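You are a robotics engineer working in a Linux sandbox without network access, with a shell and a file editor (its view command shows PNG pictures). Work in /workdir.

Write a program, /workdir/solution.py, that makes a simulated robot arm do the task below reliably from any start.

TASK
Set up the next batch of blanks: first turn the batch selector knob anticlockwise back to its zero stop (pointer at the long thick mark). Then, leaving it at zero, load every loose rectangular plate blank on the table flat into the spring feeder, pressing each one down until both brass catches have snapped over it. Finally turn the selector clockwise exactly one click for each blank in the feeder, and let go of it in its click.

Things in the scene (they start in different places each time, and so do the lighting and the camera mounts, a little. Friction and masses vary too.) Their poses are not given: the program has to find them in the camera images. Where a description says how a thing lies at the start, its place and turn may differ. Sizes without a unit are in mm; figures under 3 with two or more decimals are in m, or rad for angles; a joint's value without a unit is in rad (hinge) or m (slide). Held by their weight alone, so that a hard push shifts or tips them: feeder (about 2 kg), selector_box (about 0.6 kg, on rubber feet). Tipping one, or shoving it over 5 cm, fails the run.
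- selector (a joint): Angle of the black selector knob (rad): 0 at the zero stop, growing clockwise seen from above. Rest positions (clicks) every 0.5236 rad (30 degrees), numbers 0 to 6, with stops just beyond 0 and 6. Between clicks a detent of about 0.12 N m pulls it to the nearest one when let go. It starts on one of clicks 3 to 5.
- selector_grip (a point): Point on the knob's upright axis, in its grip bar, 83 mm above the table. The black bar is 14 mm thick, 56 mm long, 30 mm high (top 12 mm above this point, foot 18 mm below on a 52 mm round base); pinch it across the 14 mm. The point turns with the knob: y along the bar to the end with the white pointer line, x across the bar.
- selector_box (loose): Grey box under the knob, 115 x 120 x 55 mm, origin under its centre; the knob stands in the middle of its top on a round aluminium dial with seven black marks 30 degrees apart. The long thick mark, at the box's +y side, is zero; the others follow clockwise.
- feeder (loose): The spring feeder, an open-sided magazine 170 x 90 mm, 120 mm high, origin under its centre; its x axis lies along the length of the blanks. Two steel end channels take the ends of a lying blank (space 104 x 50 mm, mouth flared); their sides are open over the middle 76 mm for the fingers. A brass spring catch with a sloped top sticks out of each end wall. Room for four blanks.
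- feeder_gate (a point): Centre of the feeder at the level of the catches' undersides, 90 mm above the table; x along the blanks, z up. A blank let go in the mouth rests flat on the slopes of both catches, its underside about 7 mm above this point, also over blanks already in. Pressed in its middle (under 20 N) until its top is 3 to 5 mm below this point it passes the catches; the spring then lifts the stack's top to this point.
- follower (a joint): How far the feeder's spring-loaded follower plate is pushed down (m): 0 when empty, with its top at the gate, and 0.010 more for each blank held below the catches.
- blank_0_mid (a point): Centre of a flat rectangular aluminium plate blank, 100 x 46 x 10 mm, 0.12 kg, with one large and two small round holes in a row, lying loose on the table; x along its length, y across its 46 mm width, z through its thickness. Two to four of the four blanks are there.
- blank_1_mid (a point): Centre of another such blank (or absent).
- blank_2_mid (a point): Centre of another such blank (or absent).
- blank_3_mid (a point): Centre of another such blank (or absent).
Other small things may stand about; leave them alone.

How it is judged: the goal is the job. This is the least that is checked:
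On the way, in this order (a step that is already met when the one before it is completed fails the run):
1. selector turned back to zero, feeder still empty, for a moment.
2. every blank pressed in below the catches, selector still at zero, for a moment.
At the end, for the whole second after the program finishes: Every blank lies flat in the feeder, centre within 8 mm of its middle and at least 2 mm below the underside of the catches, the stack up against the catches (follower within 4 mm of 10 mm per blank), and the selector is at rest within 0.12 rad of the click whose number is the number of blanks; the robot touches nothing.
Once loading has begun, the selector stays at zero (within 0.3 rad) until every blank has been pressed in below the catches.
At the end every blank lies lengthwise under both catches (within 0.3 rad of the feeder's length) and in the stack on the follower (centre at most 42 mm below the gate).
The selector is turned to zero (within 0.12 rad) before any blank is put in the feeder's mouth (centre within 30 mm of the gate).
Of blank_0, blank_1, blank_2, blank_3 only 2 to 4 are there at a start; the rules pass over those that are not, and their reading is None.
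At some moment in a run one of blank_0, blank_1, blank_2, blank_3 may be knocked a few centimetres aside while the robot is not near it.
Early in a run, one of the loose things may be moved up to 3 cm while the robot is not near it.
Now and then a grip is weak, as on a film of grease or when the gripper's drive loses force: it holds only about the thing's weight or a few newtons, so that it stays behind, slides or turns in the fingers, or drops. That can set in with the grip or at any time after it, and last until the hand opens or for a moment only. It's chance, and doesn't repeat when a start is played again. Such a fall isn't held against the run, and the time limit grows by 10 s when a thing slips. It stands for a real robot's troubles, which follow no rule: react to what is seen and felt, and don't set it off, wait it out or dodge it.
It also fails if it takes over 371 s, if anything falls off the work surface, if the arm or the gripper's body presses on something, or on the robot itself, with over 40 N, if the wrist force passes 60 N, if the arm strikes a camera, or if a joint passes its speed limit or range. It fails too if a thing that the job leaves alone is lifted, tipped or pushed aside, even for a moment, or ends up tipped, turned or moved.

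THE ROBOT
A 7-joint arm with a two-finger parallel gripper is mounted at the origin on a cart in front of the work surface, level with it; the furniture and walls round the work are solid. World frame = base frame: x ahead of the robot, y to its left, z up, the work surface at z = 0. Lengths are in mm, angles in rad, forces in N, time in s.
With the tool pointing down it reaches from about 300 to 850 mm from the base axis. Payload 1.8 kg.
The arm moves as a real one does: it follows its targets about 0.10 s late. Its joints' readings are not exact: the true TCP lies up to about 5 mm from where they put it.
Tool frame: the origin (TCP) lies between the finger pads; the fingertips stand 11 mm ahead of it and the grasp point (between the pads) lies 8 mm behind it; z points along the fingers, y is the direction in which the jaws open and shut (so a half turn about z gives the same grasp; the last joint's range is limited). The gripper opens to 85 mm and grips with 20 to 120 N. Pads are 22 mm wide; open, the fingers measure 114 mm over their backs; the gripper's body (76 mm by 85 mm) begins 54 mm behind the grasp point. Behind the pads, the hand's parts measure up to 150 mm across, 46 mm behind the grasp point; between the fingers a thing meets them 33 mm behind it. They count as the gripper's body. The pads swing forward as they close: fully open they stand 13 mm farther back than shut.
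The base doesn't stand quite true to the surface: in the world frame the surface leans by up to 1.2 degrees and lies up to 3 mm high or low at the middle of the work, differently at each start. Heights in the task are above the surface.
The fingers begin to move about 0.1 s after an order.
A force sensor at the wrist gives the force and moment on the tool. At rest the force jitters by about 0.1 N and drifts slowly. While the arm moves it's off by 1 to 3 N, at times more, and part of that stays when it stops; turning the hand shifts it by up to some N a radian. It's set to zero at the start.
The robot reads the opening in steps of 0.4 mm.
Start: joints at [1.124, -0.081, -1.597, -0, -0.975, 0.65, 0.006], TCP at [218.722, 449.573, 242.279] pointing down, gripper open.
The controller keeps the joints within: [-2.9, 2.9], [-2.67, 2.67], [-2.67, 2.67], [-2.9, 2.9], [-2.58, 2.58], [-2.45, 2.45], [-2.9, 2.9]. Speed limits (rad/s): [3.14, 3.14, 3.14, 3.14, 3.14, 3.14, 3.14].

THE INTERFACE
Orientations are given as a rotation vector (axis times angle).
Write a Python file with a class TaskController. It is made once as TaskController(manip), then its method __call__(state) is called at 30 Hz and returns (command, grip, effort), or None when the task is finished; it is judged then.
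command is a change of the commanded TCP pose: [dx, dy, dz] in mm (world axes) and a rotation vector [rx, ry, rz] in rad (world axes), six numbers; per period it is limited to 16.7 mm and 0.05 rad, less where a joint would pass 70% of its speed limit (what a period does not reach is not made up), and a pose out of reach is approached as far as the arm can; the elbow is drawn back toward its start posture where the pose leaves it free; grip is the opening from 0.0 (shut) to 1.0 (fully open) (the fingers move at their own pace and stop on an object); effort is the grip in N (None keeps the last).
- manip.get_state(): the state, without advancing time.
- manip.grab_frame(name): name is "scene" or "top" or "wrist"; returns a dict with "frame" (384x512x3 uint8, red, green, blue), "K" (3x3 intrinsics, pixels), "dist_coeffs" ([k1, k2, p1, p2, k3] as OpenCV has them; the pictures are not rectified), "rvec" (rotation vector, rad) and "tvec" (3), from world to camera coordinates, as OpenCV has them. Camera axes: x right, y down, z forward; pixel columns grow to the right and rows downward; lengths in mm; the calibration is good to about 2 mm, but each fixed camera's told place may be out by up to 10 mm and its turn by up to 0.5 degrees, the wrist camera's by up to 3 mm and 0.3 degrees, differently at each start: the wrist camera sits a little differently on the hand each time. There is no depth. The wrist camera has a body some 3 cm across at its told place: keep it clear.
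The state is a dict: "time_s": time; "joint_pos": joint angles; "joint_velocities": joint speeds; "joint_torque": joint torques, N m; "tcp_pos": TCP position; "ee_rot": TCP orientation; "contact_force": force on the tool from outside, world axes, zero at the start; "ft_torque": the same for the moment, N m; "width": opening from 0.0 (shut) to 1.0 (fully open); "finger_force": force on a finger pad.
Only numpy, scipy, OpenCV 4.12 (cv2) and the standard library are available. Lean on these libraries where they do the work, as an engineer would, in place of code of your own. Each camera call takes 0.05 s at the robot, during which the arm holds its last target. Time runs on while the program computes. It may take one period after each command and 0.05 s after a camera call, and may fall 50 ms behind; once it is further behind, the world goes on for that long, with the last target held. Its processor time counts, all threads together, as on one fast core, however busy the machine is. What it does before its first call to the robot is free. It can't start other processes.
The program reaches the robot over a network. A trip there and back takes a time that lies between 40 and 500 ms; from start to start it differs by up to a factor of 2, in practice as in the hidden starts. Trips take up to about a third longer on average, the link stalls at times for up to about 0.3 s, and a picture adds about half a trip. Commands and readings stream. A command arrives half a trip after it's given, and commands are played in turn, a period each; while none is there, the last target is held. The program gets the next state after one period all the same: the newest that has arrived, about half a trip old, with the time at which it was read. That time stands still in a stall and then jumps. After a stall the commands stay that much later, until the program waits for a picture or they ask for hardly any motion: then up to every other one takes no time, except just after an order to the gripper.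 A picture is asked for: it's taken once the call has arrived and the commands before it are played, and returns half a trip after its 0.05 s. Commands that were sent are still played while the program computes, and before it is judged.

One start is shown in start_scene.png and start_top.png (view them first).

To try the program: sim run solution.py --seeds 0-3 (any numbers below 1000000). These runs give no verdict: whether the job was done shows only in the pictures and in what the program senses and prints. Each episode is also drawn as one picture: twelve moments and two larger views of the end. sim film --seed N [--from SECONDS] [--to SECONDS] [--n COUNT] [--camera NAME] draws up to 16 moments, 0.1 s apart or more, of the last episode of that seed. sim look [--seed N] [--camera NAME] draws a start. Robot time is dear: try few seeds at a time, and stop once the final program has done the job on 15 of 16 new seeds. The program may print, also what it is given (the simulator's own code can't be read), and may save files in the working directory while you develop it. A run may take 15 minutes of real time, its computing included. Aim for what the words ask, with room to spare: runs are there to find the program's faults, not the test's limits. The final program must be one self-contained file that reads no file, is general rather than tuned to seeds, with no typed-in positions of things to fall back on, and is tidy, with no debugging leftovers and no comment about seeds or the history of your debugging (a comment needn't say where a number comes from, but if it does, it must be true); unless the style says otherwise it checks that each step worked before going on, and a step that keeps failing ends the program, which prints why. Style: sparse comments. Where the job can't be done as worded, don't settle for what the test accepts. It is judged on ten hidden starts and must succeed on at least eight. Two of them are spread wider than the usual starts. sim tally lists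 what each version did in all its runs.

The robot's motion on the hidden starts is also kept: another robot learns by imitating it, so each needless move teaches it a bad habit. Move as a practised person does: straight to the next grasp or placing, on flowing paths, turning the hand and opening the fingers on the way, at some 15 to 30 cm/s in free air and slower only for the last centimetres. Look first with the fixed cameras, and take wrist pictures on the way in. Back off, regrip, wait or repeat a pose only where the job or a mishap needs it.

View /workdir/start_scene.png

View /workdir/start_top.png

```bash
cd /workdir; ls -la; sim --help; sim run --help; sim look --help; sim film --help; nproc; python3 -c "import numpy,scipy,cv2;print(numpy.__version__,scipy.__version__,cv2.__version__)"
```

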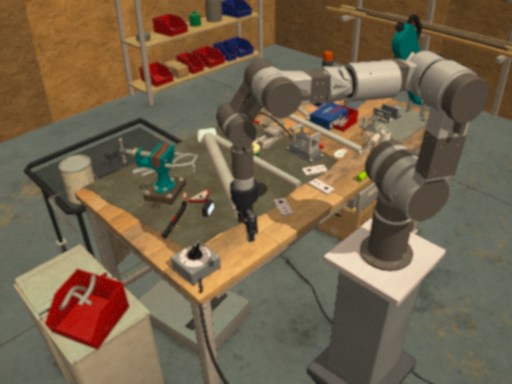

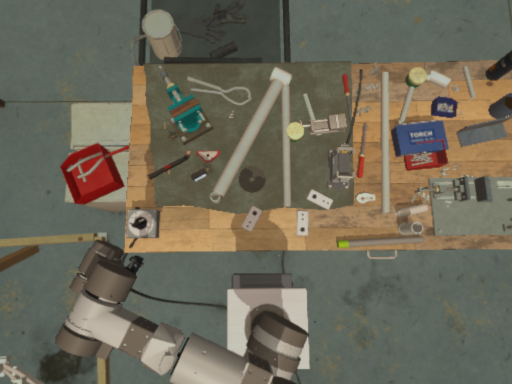

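```text
total 548
drwxr-xr-x  3 agent agent   4096 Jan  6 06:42 .
drwxr-xr-x 23 root  root    4096 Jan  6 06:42 ..
drwxr-xr-x  2 agent agent   4096 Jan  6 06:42 pics
-rw-r--r--  1 agent agent 303740 Jan  1  1970 start_scene.png
-rw-r--r--  1 agent agent 239463 Jan  1  1970 start_top.png
usage: sim [-h] {run,look,film,tally} ...

positional arguments:
  {run,look,film,tally}

options:
  -h, --help            show this help message and exit
usage: sim run [-h] [--seeds SEEDS] [--film] program

positional arguments:
  program

options:
  -h, --help     show this help message and exit
  --seeds SEEDS
  --film
usage: sim look [-h] [--seed SEED] [--camera CAMERA]

options:
  -h, --help       show this help message and exit
  --seed SEED
  --camera CAMERA
usage: sim film [-h] [--seed SEED] [--from START] [--to STOP] [--n N]
                [--camera CAMERA]

options:
  -h, --help       show this help message and exit
  --seed SEED
  --from START
  --to STOP
  --n N
  --camera CAMERA
4
2.3.5 1.16.1 4.12.0
```

```bash
cd /workdir; for s in 0 1 2 3 4 5; do sim look --seed $s --camera top; done; sim look --seed 0 --camera wrist; sim look --seed 0; ls pics; sim tally
```

```text
picture: /workdir/pics/look_1.png
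picture: /workdir/pics/look_2.png
picture: /workdir/pics/look_3.png
picture: /workdir/pics/look_4.png
picture: /workdir/pics/look_5.png
picture: /workdir/pics/look_6.png
picture: /workdir/pics/look_7.png
picture: /workdir/pics/look_8.png
look_1.png
look_2.png
look_3.png
look_4.png
look_5.png
look_6.png
look_7.png
look_8.png
no runs yet
```

```bash
cd /workdir; python3 -c "
import cv2,numpy as np
ims=[cv2.imread(f'pics/look_{i}.png') for i in range(1,9)]
print([i.shape for i in ims])
cv2.imwrite('m.png',np.vstack([np.hstack(ims[0:3]),np.hstack(ims[3:6])]))
"
```

View /workdir/m.png

View /workdir/pics/look_7.png

```text
[(384, 512, 3), (384, 512, 3), (384, 512, 3), (384, 512, 3), (384, 512, 3), (384, 512, 3), (384, 512, 3), (384, 512, 3)]
```

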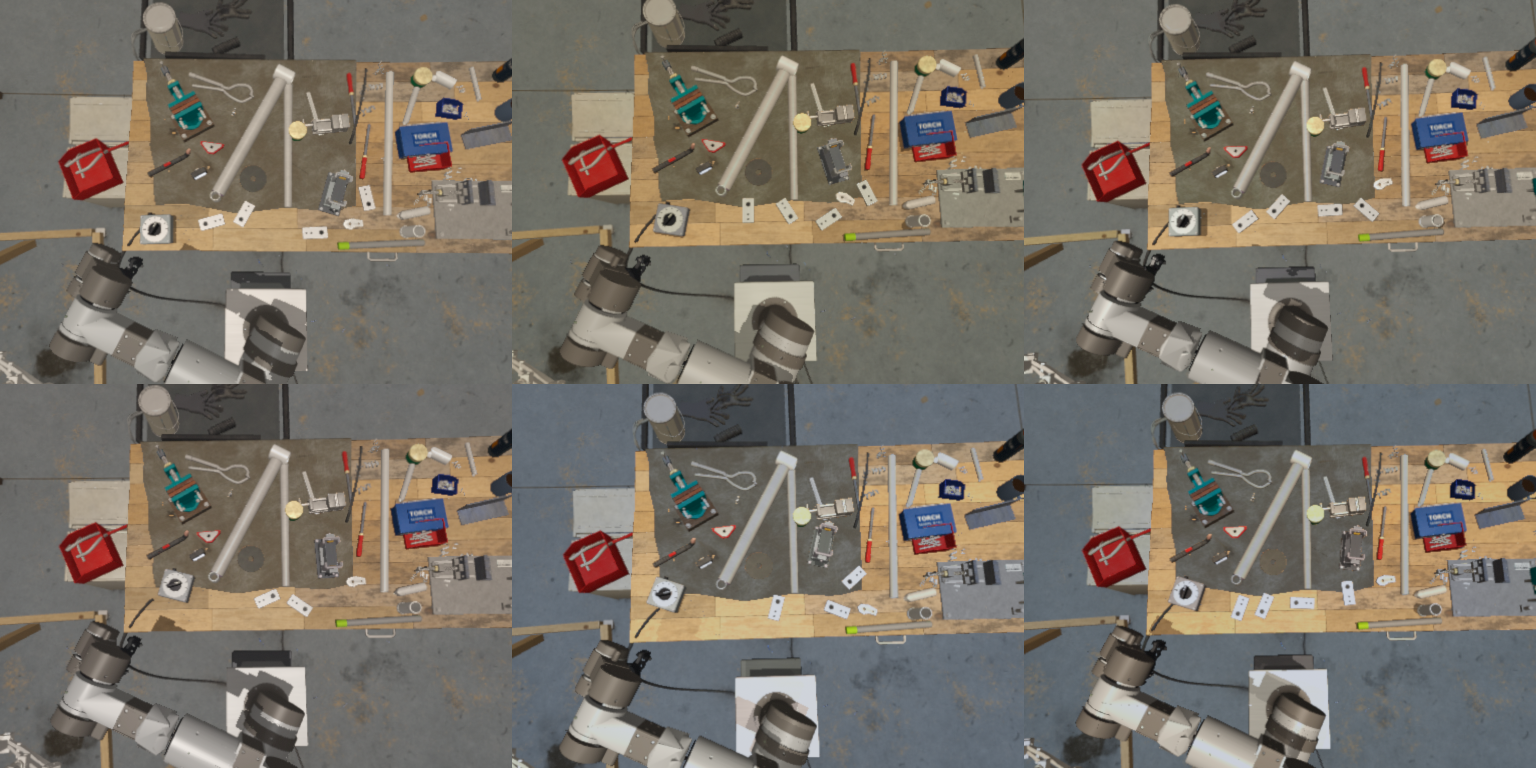

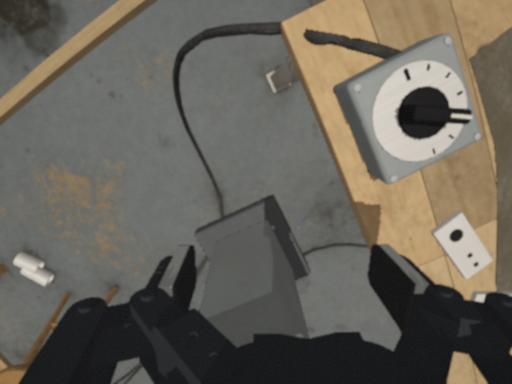

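```bash
cd /workdir; mkdir -p d; cat > probe0.py <<'E'
import pickle,time,numpy as np,os
class TaskController:
    def __init__(s,m):
        s.m=m; s.n=0
    def __call__(s,st):
        o={'st':st}
        for c in('top','scene','wrist'):
            o[c]=s.m.grab_frame(c); print(c,s.m.get_state()['time_s'])
        k=len([f for f in os.listdir('/workdir/d') if f.startswith('s')])
        pickle.dump(o,open('/workdir/d/s%d.pkl'%k,'wb'))
        if k==0:
            print(st)
            for c in('top','scene','wrist'): print({a:b for a,b in o[c].items() if a!='frame'})
        return None
E
time sim run probe0.py --seeds 0; ls d
```

```text
seed 0: ran (2.0 s)
  peaks (forces smoothed over 0.04 s; joint_speed as a share of its limit): {'wrist_N': 0.91, 'joint_speed': 0.01}
  printed:
    top 0.175
    scene 0.4
    wrist 0.6417
    {'time_s': 0.0, 'joint_pos': array([ 1.12418517e+00, -7.56996586e-02, -1.60897837e+00,  1.31444689e-03,
           -9.77191709e-01,  6.50319510e-01,  6.20514041e-03]), 'joint_velocities': array([-0.00317675,  0.01914399, -0.03356764,  0.00463135, -0.01020726,
            0.01082781,  0.00052865]), 'joint_torque': array([ -0.12556034, -34.35643454,  36.95383862,  -1.75519043,
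             2.13593497,   0.06310927,   0.04762505]), 'tcp_pos': array([215.63978737, 444.41971951, 233.17553085]), 'ee_rot': array([ 2.65549152,  1.6612397 , -0.02649234]), 'contact_force': array([0., 0., 0.]), 'ft_torque': array([-0.00323992, -0.0020957 , -0.00487336]), 'finger_force': 0.0, 'width': 1.001838407494145}
    {'K': array([[333.73814689,   0.        , 250.15262271],
           [  0.        , 333.73814689, 194.67750082],
           [  0.        ,   0.        ,   1.        ]]), 'dist_coeffs': array([0.03393313, 0.        , 0.        , 0.        , 0.        ]), 'rvec': array([ 2.13648075, -2.13848186,  0.15419377]), 'tvec': array([  63.93809003,  530.3864713 , 1318.86927953])}
    {'K': array([[472.07089708,   0.        , 265.11327923],
           [  0.        , 472.07089708, 185.61047224],
           [  0.        ,   0.        ,   1.        ]]), 'dist_coeffs': array([-0.14889887,  0.        ,  0.        ,  0.        ,  0.        ]), 'rvec': array([ 0.87591451, -2.35067869,  1.21034437]), 'tvec': array([ 382.2301695 ,  221.73383181, 1586.03721237])}
    {'K': array([[295.06610783,   0.        , 249.82373442],
           [  0.        , 295.06610783, 192.66867951],
           [  0.        ,   0.        ,   1.        ]]), 'dist_coeffs': array([-0.06728245,  0.        ,  0.        ,  0.        ,  0.        ]), 'rvec': array([-2.7741425 ,  0.63958921,  0.09968916]), 'tvec': array([ 15.65989913, 434.30613624, 515.14937188])}
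1 run
s0.pkl

real	0m28.357s
user	0m0.043s
sys	0m0.004s
```

```bash
cd /workdir; cat > u.py <<'E'
import pickle,numpy as np,cv2
from scipy.spatial.transform import Rotation as Ro
np.set_printoptions(precision=3,suppress=True,linewidth=160)
def cam(f):
    R=Ro.from_rotvec(np.ravel(f['rvec'])).as_matrix(); return R,-R.T@np.ravel(f['tvec'])
def rect(f,x0,x1,y0,y1,z,s=1.0):
    xs=np.arange(x1,x0,-1/s); ys=np.arange(y1,y0,-1/s)
    X,Y=np.meshgrid(xs,ys,indexing='ij')
    P=np.stack([X,Y,np.full_like(X,z)],-1).reshape(-1,3).astype(float)
    uv=cv2.projectPoints(P,f['rvec'],f['tvec'],f['K'],f['dist_coeffs'])[0].reshape(*X.shape,2).astype('f4')
    return cv2.remap(f['frame'],uv[...,0],uv[...,1],cv2.INTER_CUBIC)
def save(n,im): cv2.imwrite(n,im[...,::-1])
E
python3 -c "
from u import *
o=pickle.load(open('d/s0.pkl','rb'))
for c in('top','scene','wrist'): print(c,cam(o[c]))
st=o['st'];Rt=Ro.from_rotvec(st['ee_rot']).as_matrix();R,C=cam(o['wrist'])
print(Rt);print(Rt.T@(C-st['tcp_pos']),Rt.T@R.T)
save('m.png',np.vstack([rect(o['top'],250,800,-600,600,10,1.2),rect(o['scene'],250,800,-600,600,10,1.2)]))
save('m2.png',cv2.resize(o['wrist']['frame'],None,fx=2.5,fy=2.5,interpolation=cv2.INTER_CUBIC))
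"
```

View /workdir/m.png

View /workdir/m2.png

```text
top (array([[-0.   , -1.   , -0.009],
       [-0.988,  0.002, -0.153],
       [ 0.153,  0.009, -0.988]]), array([ 322.907,   51.05 , 1384.897]))
scene (array([[-0.746, -0.666, -0.03 ],
       [-0.363,  0.443, -0.82 ],
       [ 0.559, -0.601, -0.571]]), array([-521.382, 1109.14 , 1099.431]))
wrist (array([[ 0.899, -0.438, -0.002],
       [-0.418, -0.859,  0.297],
       [-0.132, -0.266, -0.955]]), array([235.173, 516.751, 363.191]))
[[ 0.437  0.899 -0.009]
 [ 0.899 -0.437 -0.017]
 [-0.019 -0.001 -1.   ]]
[  71.078  -14.232 -131.388] [[-0.001 -0.961 -0.278]
 [ 1.    -0.    -0.001]
 [ 0.001 -0.278  0.961]]
```

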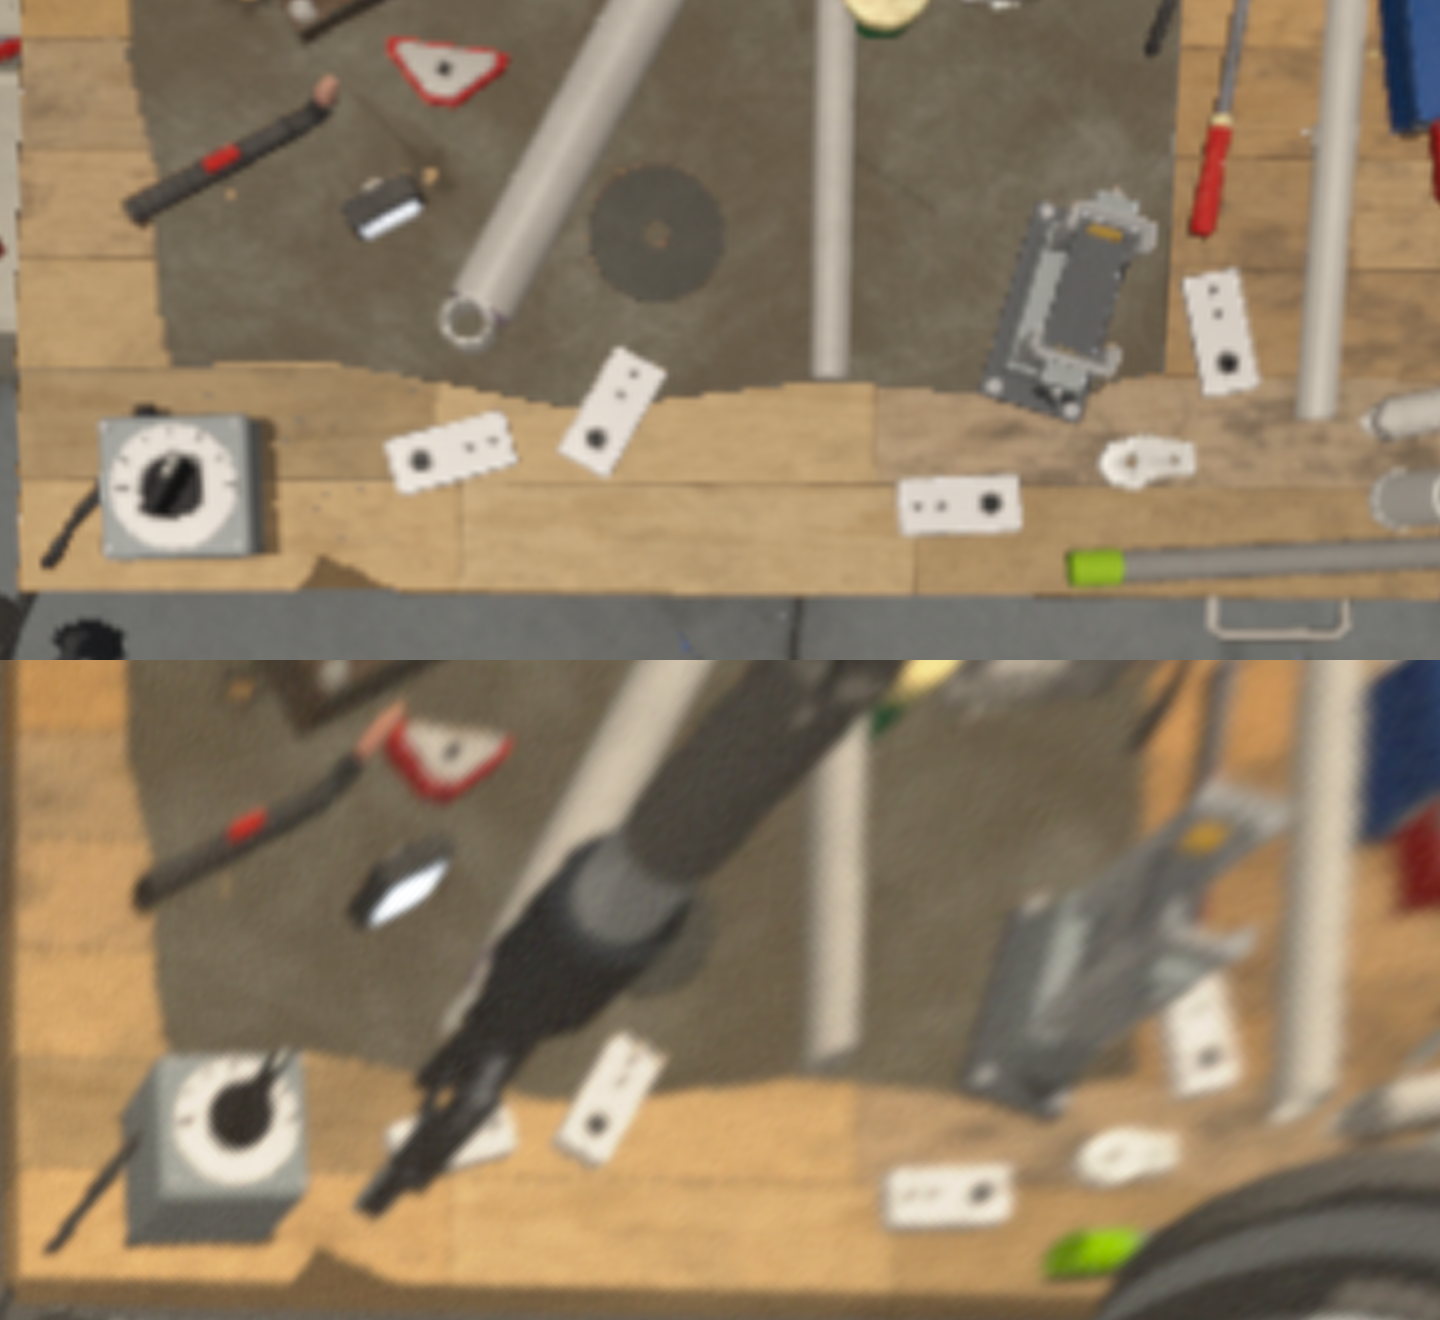

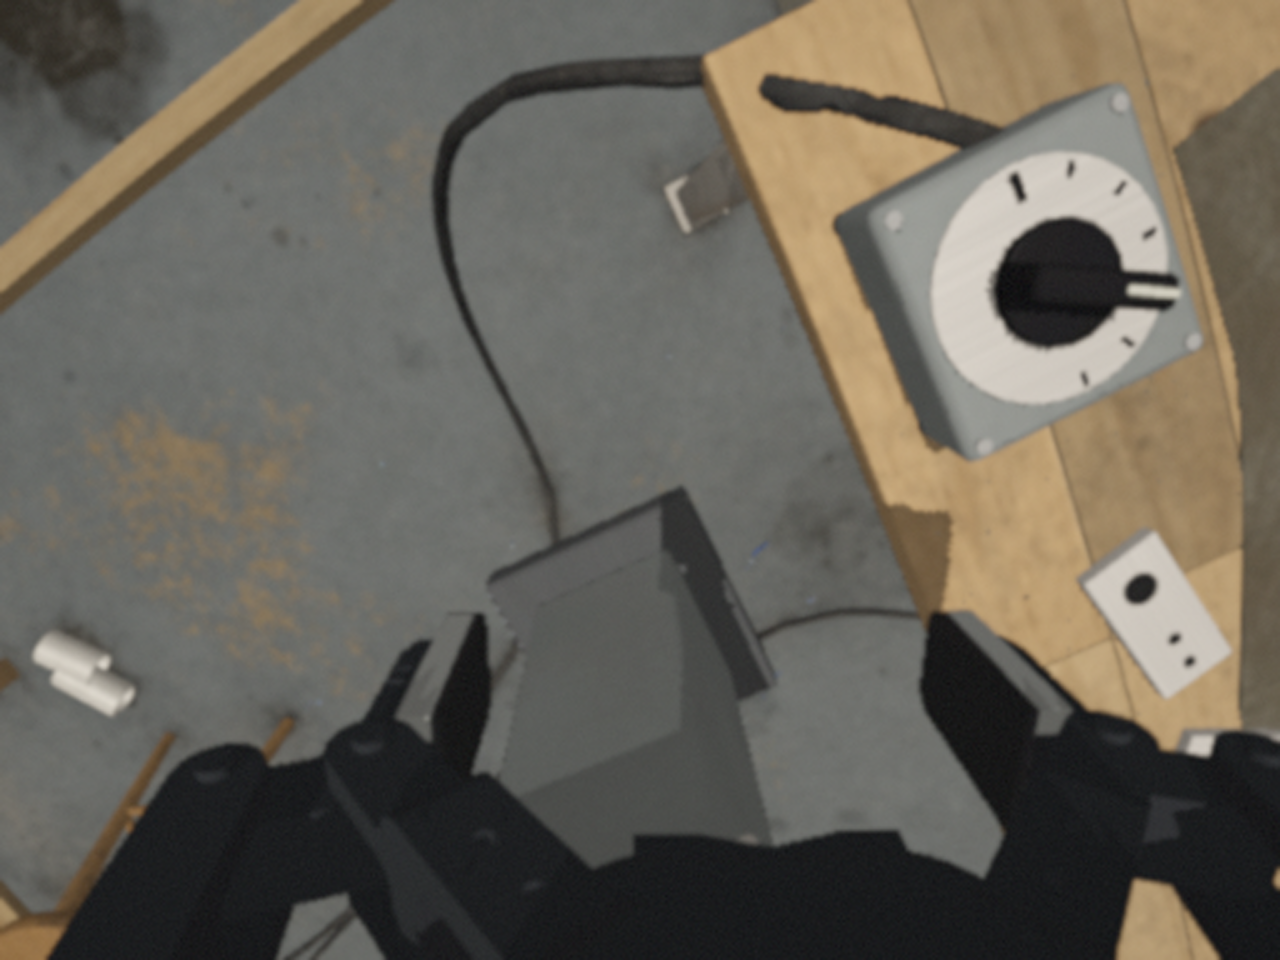

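```bash
cd /workdir; cat > pbase.py <<'E'
import pickle,numpy as np
from scipy.spatial.transform import Rotation as Ro
np.set_printoptions(precision=2,suppress=True,linewidth=160)
def down(yaw): return Ro.from_euler('z',yaw)*Ro.from_euler('x',np.pi)
class Base:
    def __init__(s,m):
        s.m=m; s.st=m.get_state(); s.p=np.array(s.st['tcp_pos']); s.R=Ro.from_rotvec(s.st['ee_rot']); s.g=1.; s.e=40
        s.log=[]; s.pics=[]; s.gen=s.run()
    def __call__(s,st):
        s.st=st; s.log.append((st,s.p.copy(),s.R.as_rotvec(),s.g))
        try: p,R=next(s.gen)
        except StopIteration:
            pickle.dump((s.log,s.pics),open('/workdir/d/'+s.name+'.pkl','wb')); return None
        c=np.r_[p-s.p,(R*s.R.inv()).as_rotvec()]; s.p=np.array(p,float); s.R=R
        return c,s.g,s.e
    def move(s,p,yaw,v=200):
        p=np.array(p,float);p0=s.p.copy();R0=s.R;w=(down(yaw)*R0.inv()).as_rotvec()
        n=int(30*max(1.6*np.linalg.norm(p-p0)/v,1.6*np.linalg.norm(w)/1.3,.3))
        for i in range(1,n+1):
            u=i/n;u=u*u*(3-2*u)
            yield p0+u*(p-p0),Ro.from_rotvec(w*u)*R0
    def wait(s,t):
        for i in range(int(t*30)): yield s.p,s.R
    def pic(s,c='wrist'):
        f=s.m.grab_frame(c); f['st']=s.m.get_state(); f['cam']=c; s.pics.append(f)
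        print(len(s.pics)-1,round(f['st']['time_s'],2),s.p,f['st']['tcp_pos']-s.p,(Ro.from_rotvec(f['st']['ee_rot'])*s.R.inv()).as_rotvec()*57.3,f['st']['joint_pos'],f['st']['contact_force'])
E
cat pbase.py > probe1.py; cat >> probe1.py <<'E'
class TaskController(Base):
    name='p1'
    def look(s,p,y):
        yield from s.move(p,y); yield from s.wait(.4); s.pic()
    def run(s):
        yield from s.wait(1); s.pic()
        yield from s.look([380,440,170],0)
        yield from s.look([392,440,130],1.2)
        yield from s.look([410,225,130],0)
        yield from s.look([423,225,70],-1.3)
        yield from s.move([423,225,200],-1.3)
        yield from s.look([530,-288,230],-.3)
        yield from s.look([530,-288,160],-.3)
        yield from s.look([500,-275,150],-.3)
        yield from s.look([520,-180,160],-1.2)
        yield from s.look([542,-288,150],-1.9)
        yield from s.look([542,-288,150],1.27)
        yield from s.look([480,-360,150],.6)
        yield from s.look([400,0,150],0)
        for g in (.75,.55,0.):
            s.g=g; yield from s.wait(.8); s.pic()
        for g in (0,.55,.8):
            s.g=g
            yield from s.move([400,0,32],0); yield from s.wait(.5)
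            f0=s.st['contact_force'][2]
            while s.st['contact_force'][2]-f0<8 and s.p[2]>-15:
                yield s.p-[0,0,.3],s.R
            yield from s.wait(.5); s.pic()
        yield from s.move([400,0,60],0)
E
time sim run probe1.py --seeds 0
```

```text
seed 0: stopped at 30.42 s: the arm or the gripper's body pressed on something with over 40 N (30.42 s)
  peaks (forces smoothed over 0.04 s; joint_speed as a share of its limit): {'wrist_N': 4.14, 'joint_speed': 0.71}
  printed:
    0 1.18 [215.64 444.42 233.18] [-0.13 -0.17 -0.28] [-0.03  0.02  0.  ] [ 1.12 -0.08 -1.61  0.   -0.98  0.65  0.01] [ 0.04 -0.16 -0.48]
    1 3.22 [380. 440. 170.] [2.39 4.77 7.7 ] [-0.18 -0.98  0.02] [ 0.88  0.18 -1.47 -0.02 -0.84  0.64  0.88] [ 3.56 -3.28 -0.1 ]
    2 5.33 [392. 440. 130.] [3.62 5.31 9.76] [ 1.02 -0.53 -0.01] [ 0.85  0.22 -1.5   0.   -0.81  0.59 -0.35] [-0.56  0.05 -0.22]
    3 7.67 [410. 225. 130.] [3.29 5.46 9.04] [-0.03 -1.12 -0.01] [ 0.52 -0.11 -1.83 -0.01 -0.93  0.47  0.53] [ 3.59 -2.86 -0.68]
    4 9.93 [423. 225.  70.] [3.12 4.87 9.34] [-1.11 -0.24  0.01] [ 0.52  0.01 -1.85 -0.02 -0.86  0.43  1.82] [ 1.45 -8.31 -0.11]
    5 15.78 [ 530. -288.  230.] [3.06 5.36 9.07] [-0.38 -1.02  0.02] [-0.48  0.19 -1.34  0.   -0.86  0.73 -0.18] [ 3.37 -4.33 -0.5 ]
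    6 16.96 [ 530. -288.  160.] [2.58 5.25 7.65] [-0.33 -0.92 -0.02] [-0.48  0.23 -1.44  0.   -0.82  0.64 -0.18] [ 3.07 -4.49 -0.87]
    7 17.91 [ 500. -275.  150.] [3.87 4.73 9.97] [-0.45 -1.14 -0.  ] [-0.49  0.14 -1.55  0.   -0.84  0.59 -0.19] [ 3.11 -4.21 -0.51]
    8 19.64 [ 520. -180.  160.] [3.19 4.97 8.95] [-1.01 -0.36 -0.04] [-0.31  0.09 -1.58 -0.02 -0.87  0.59  0.9 ] [ 1.64 -7.2  -0.02]
    9 21.16 [ 542. -288.  150.] [2.62 5.83 8.97] [-0.99  0.48  0.04] [-0.46  0.28 -1.4  -0.02 -0.81  0.66  1.44] [-1.34 -8.56 -0.23]
    10 25.62 [ 542. -288.  150.] [-113.49 -142.57  -23.97] [ -2.54 -17.35  58.95] [-0.85  0.48 -1.73  0.37  1.59  2.45  2.9 ] [-4.2  -1.75 -0.95]
    11 27.19 [ 480. -360.  150.] [-185.43 -158.56  -73.15] [-19.9  -18.41  64.77] [-1.1   0.53 -1.85  0.67  1.89  2.45  2.9 ] [-2.61 -0.33 -1.21]
seed 0 drawn, picture: /workdir/pics/film_2_0.png
1 run

real	1m28.730s
user	0m0.080s
sys	0m0.025s
```

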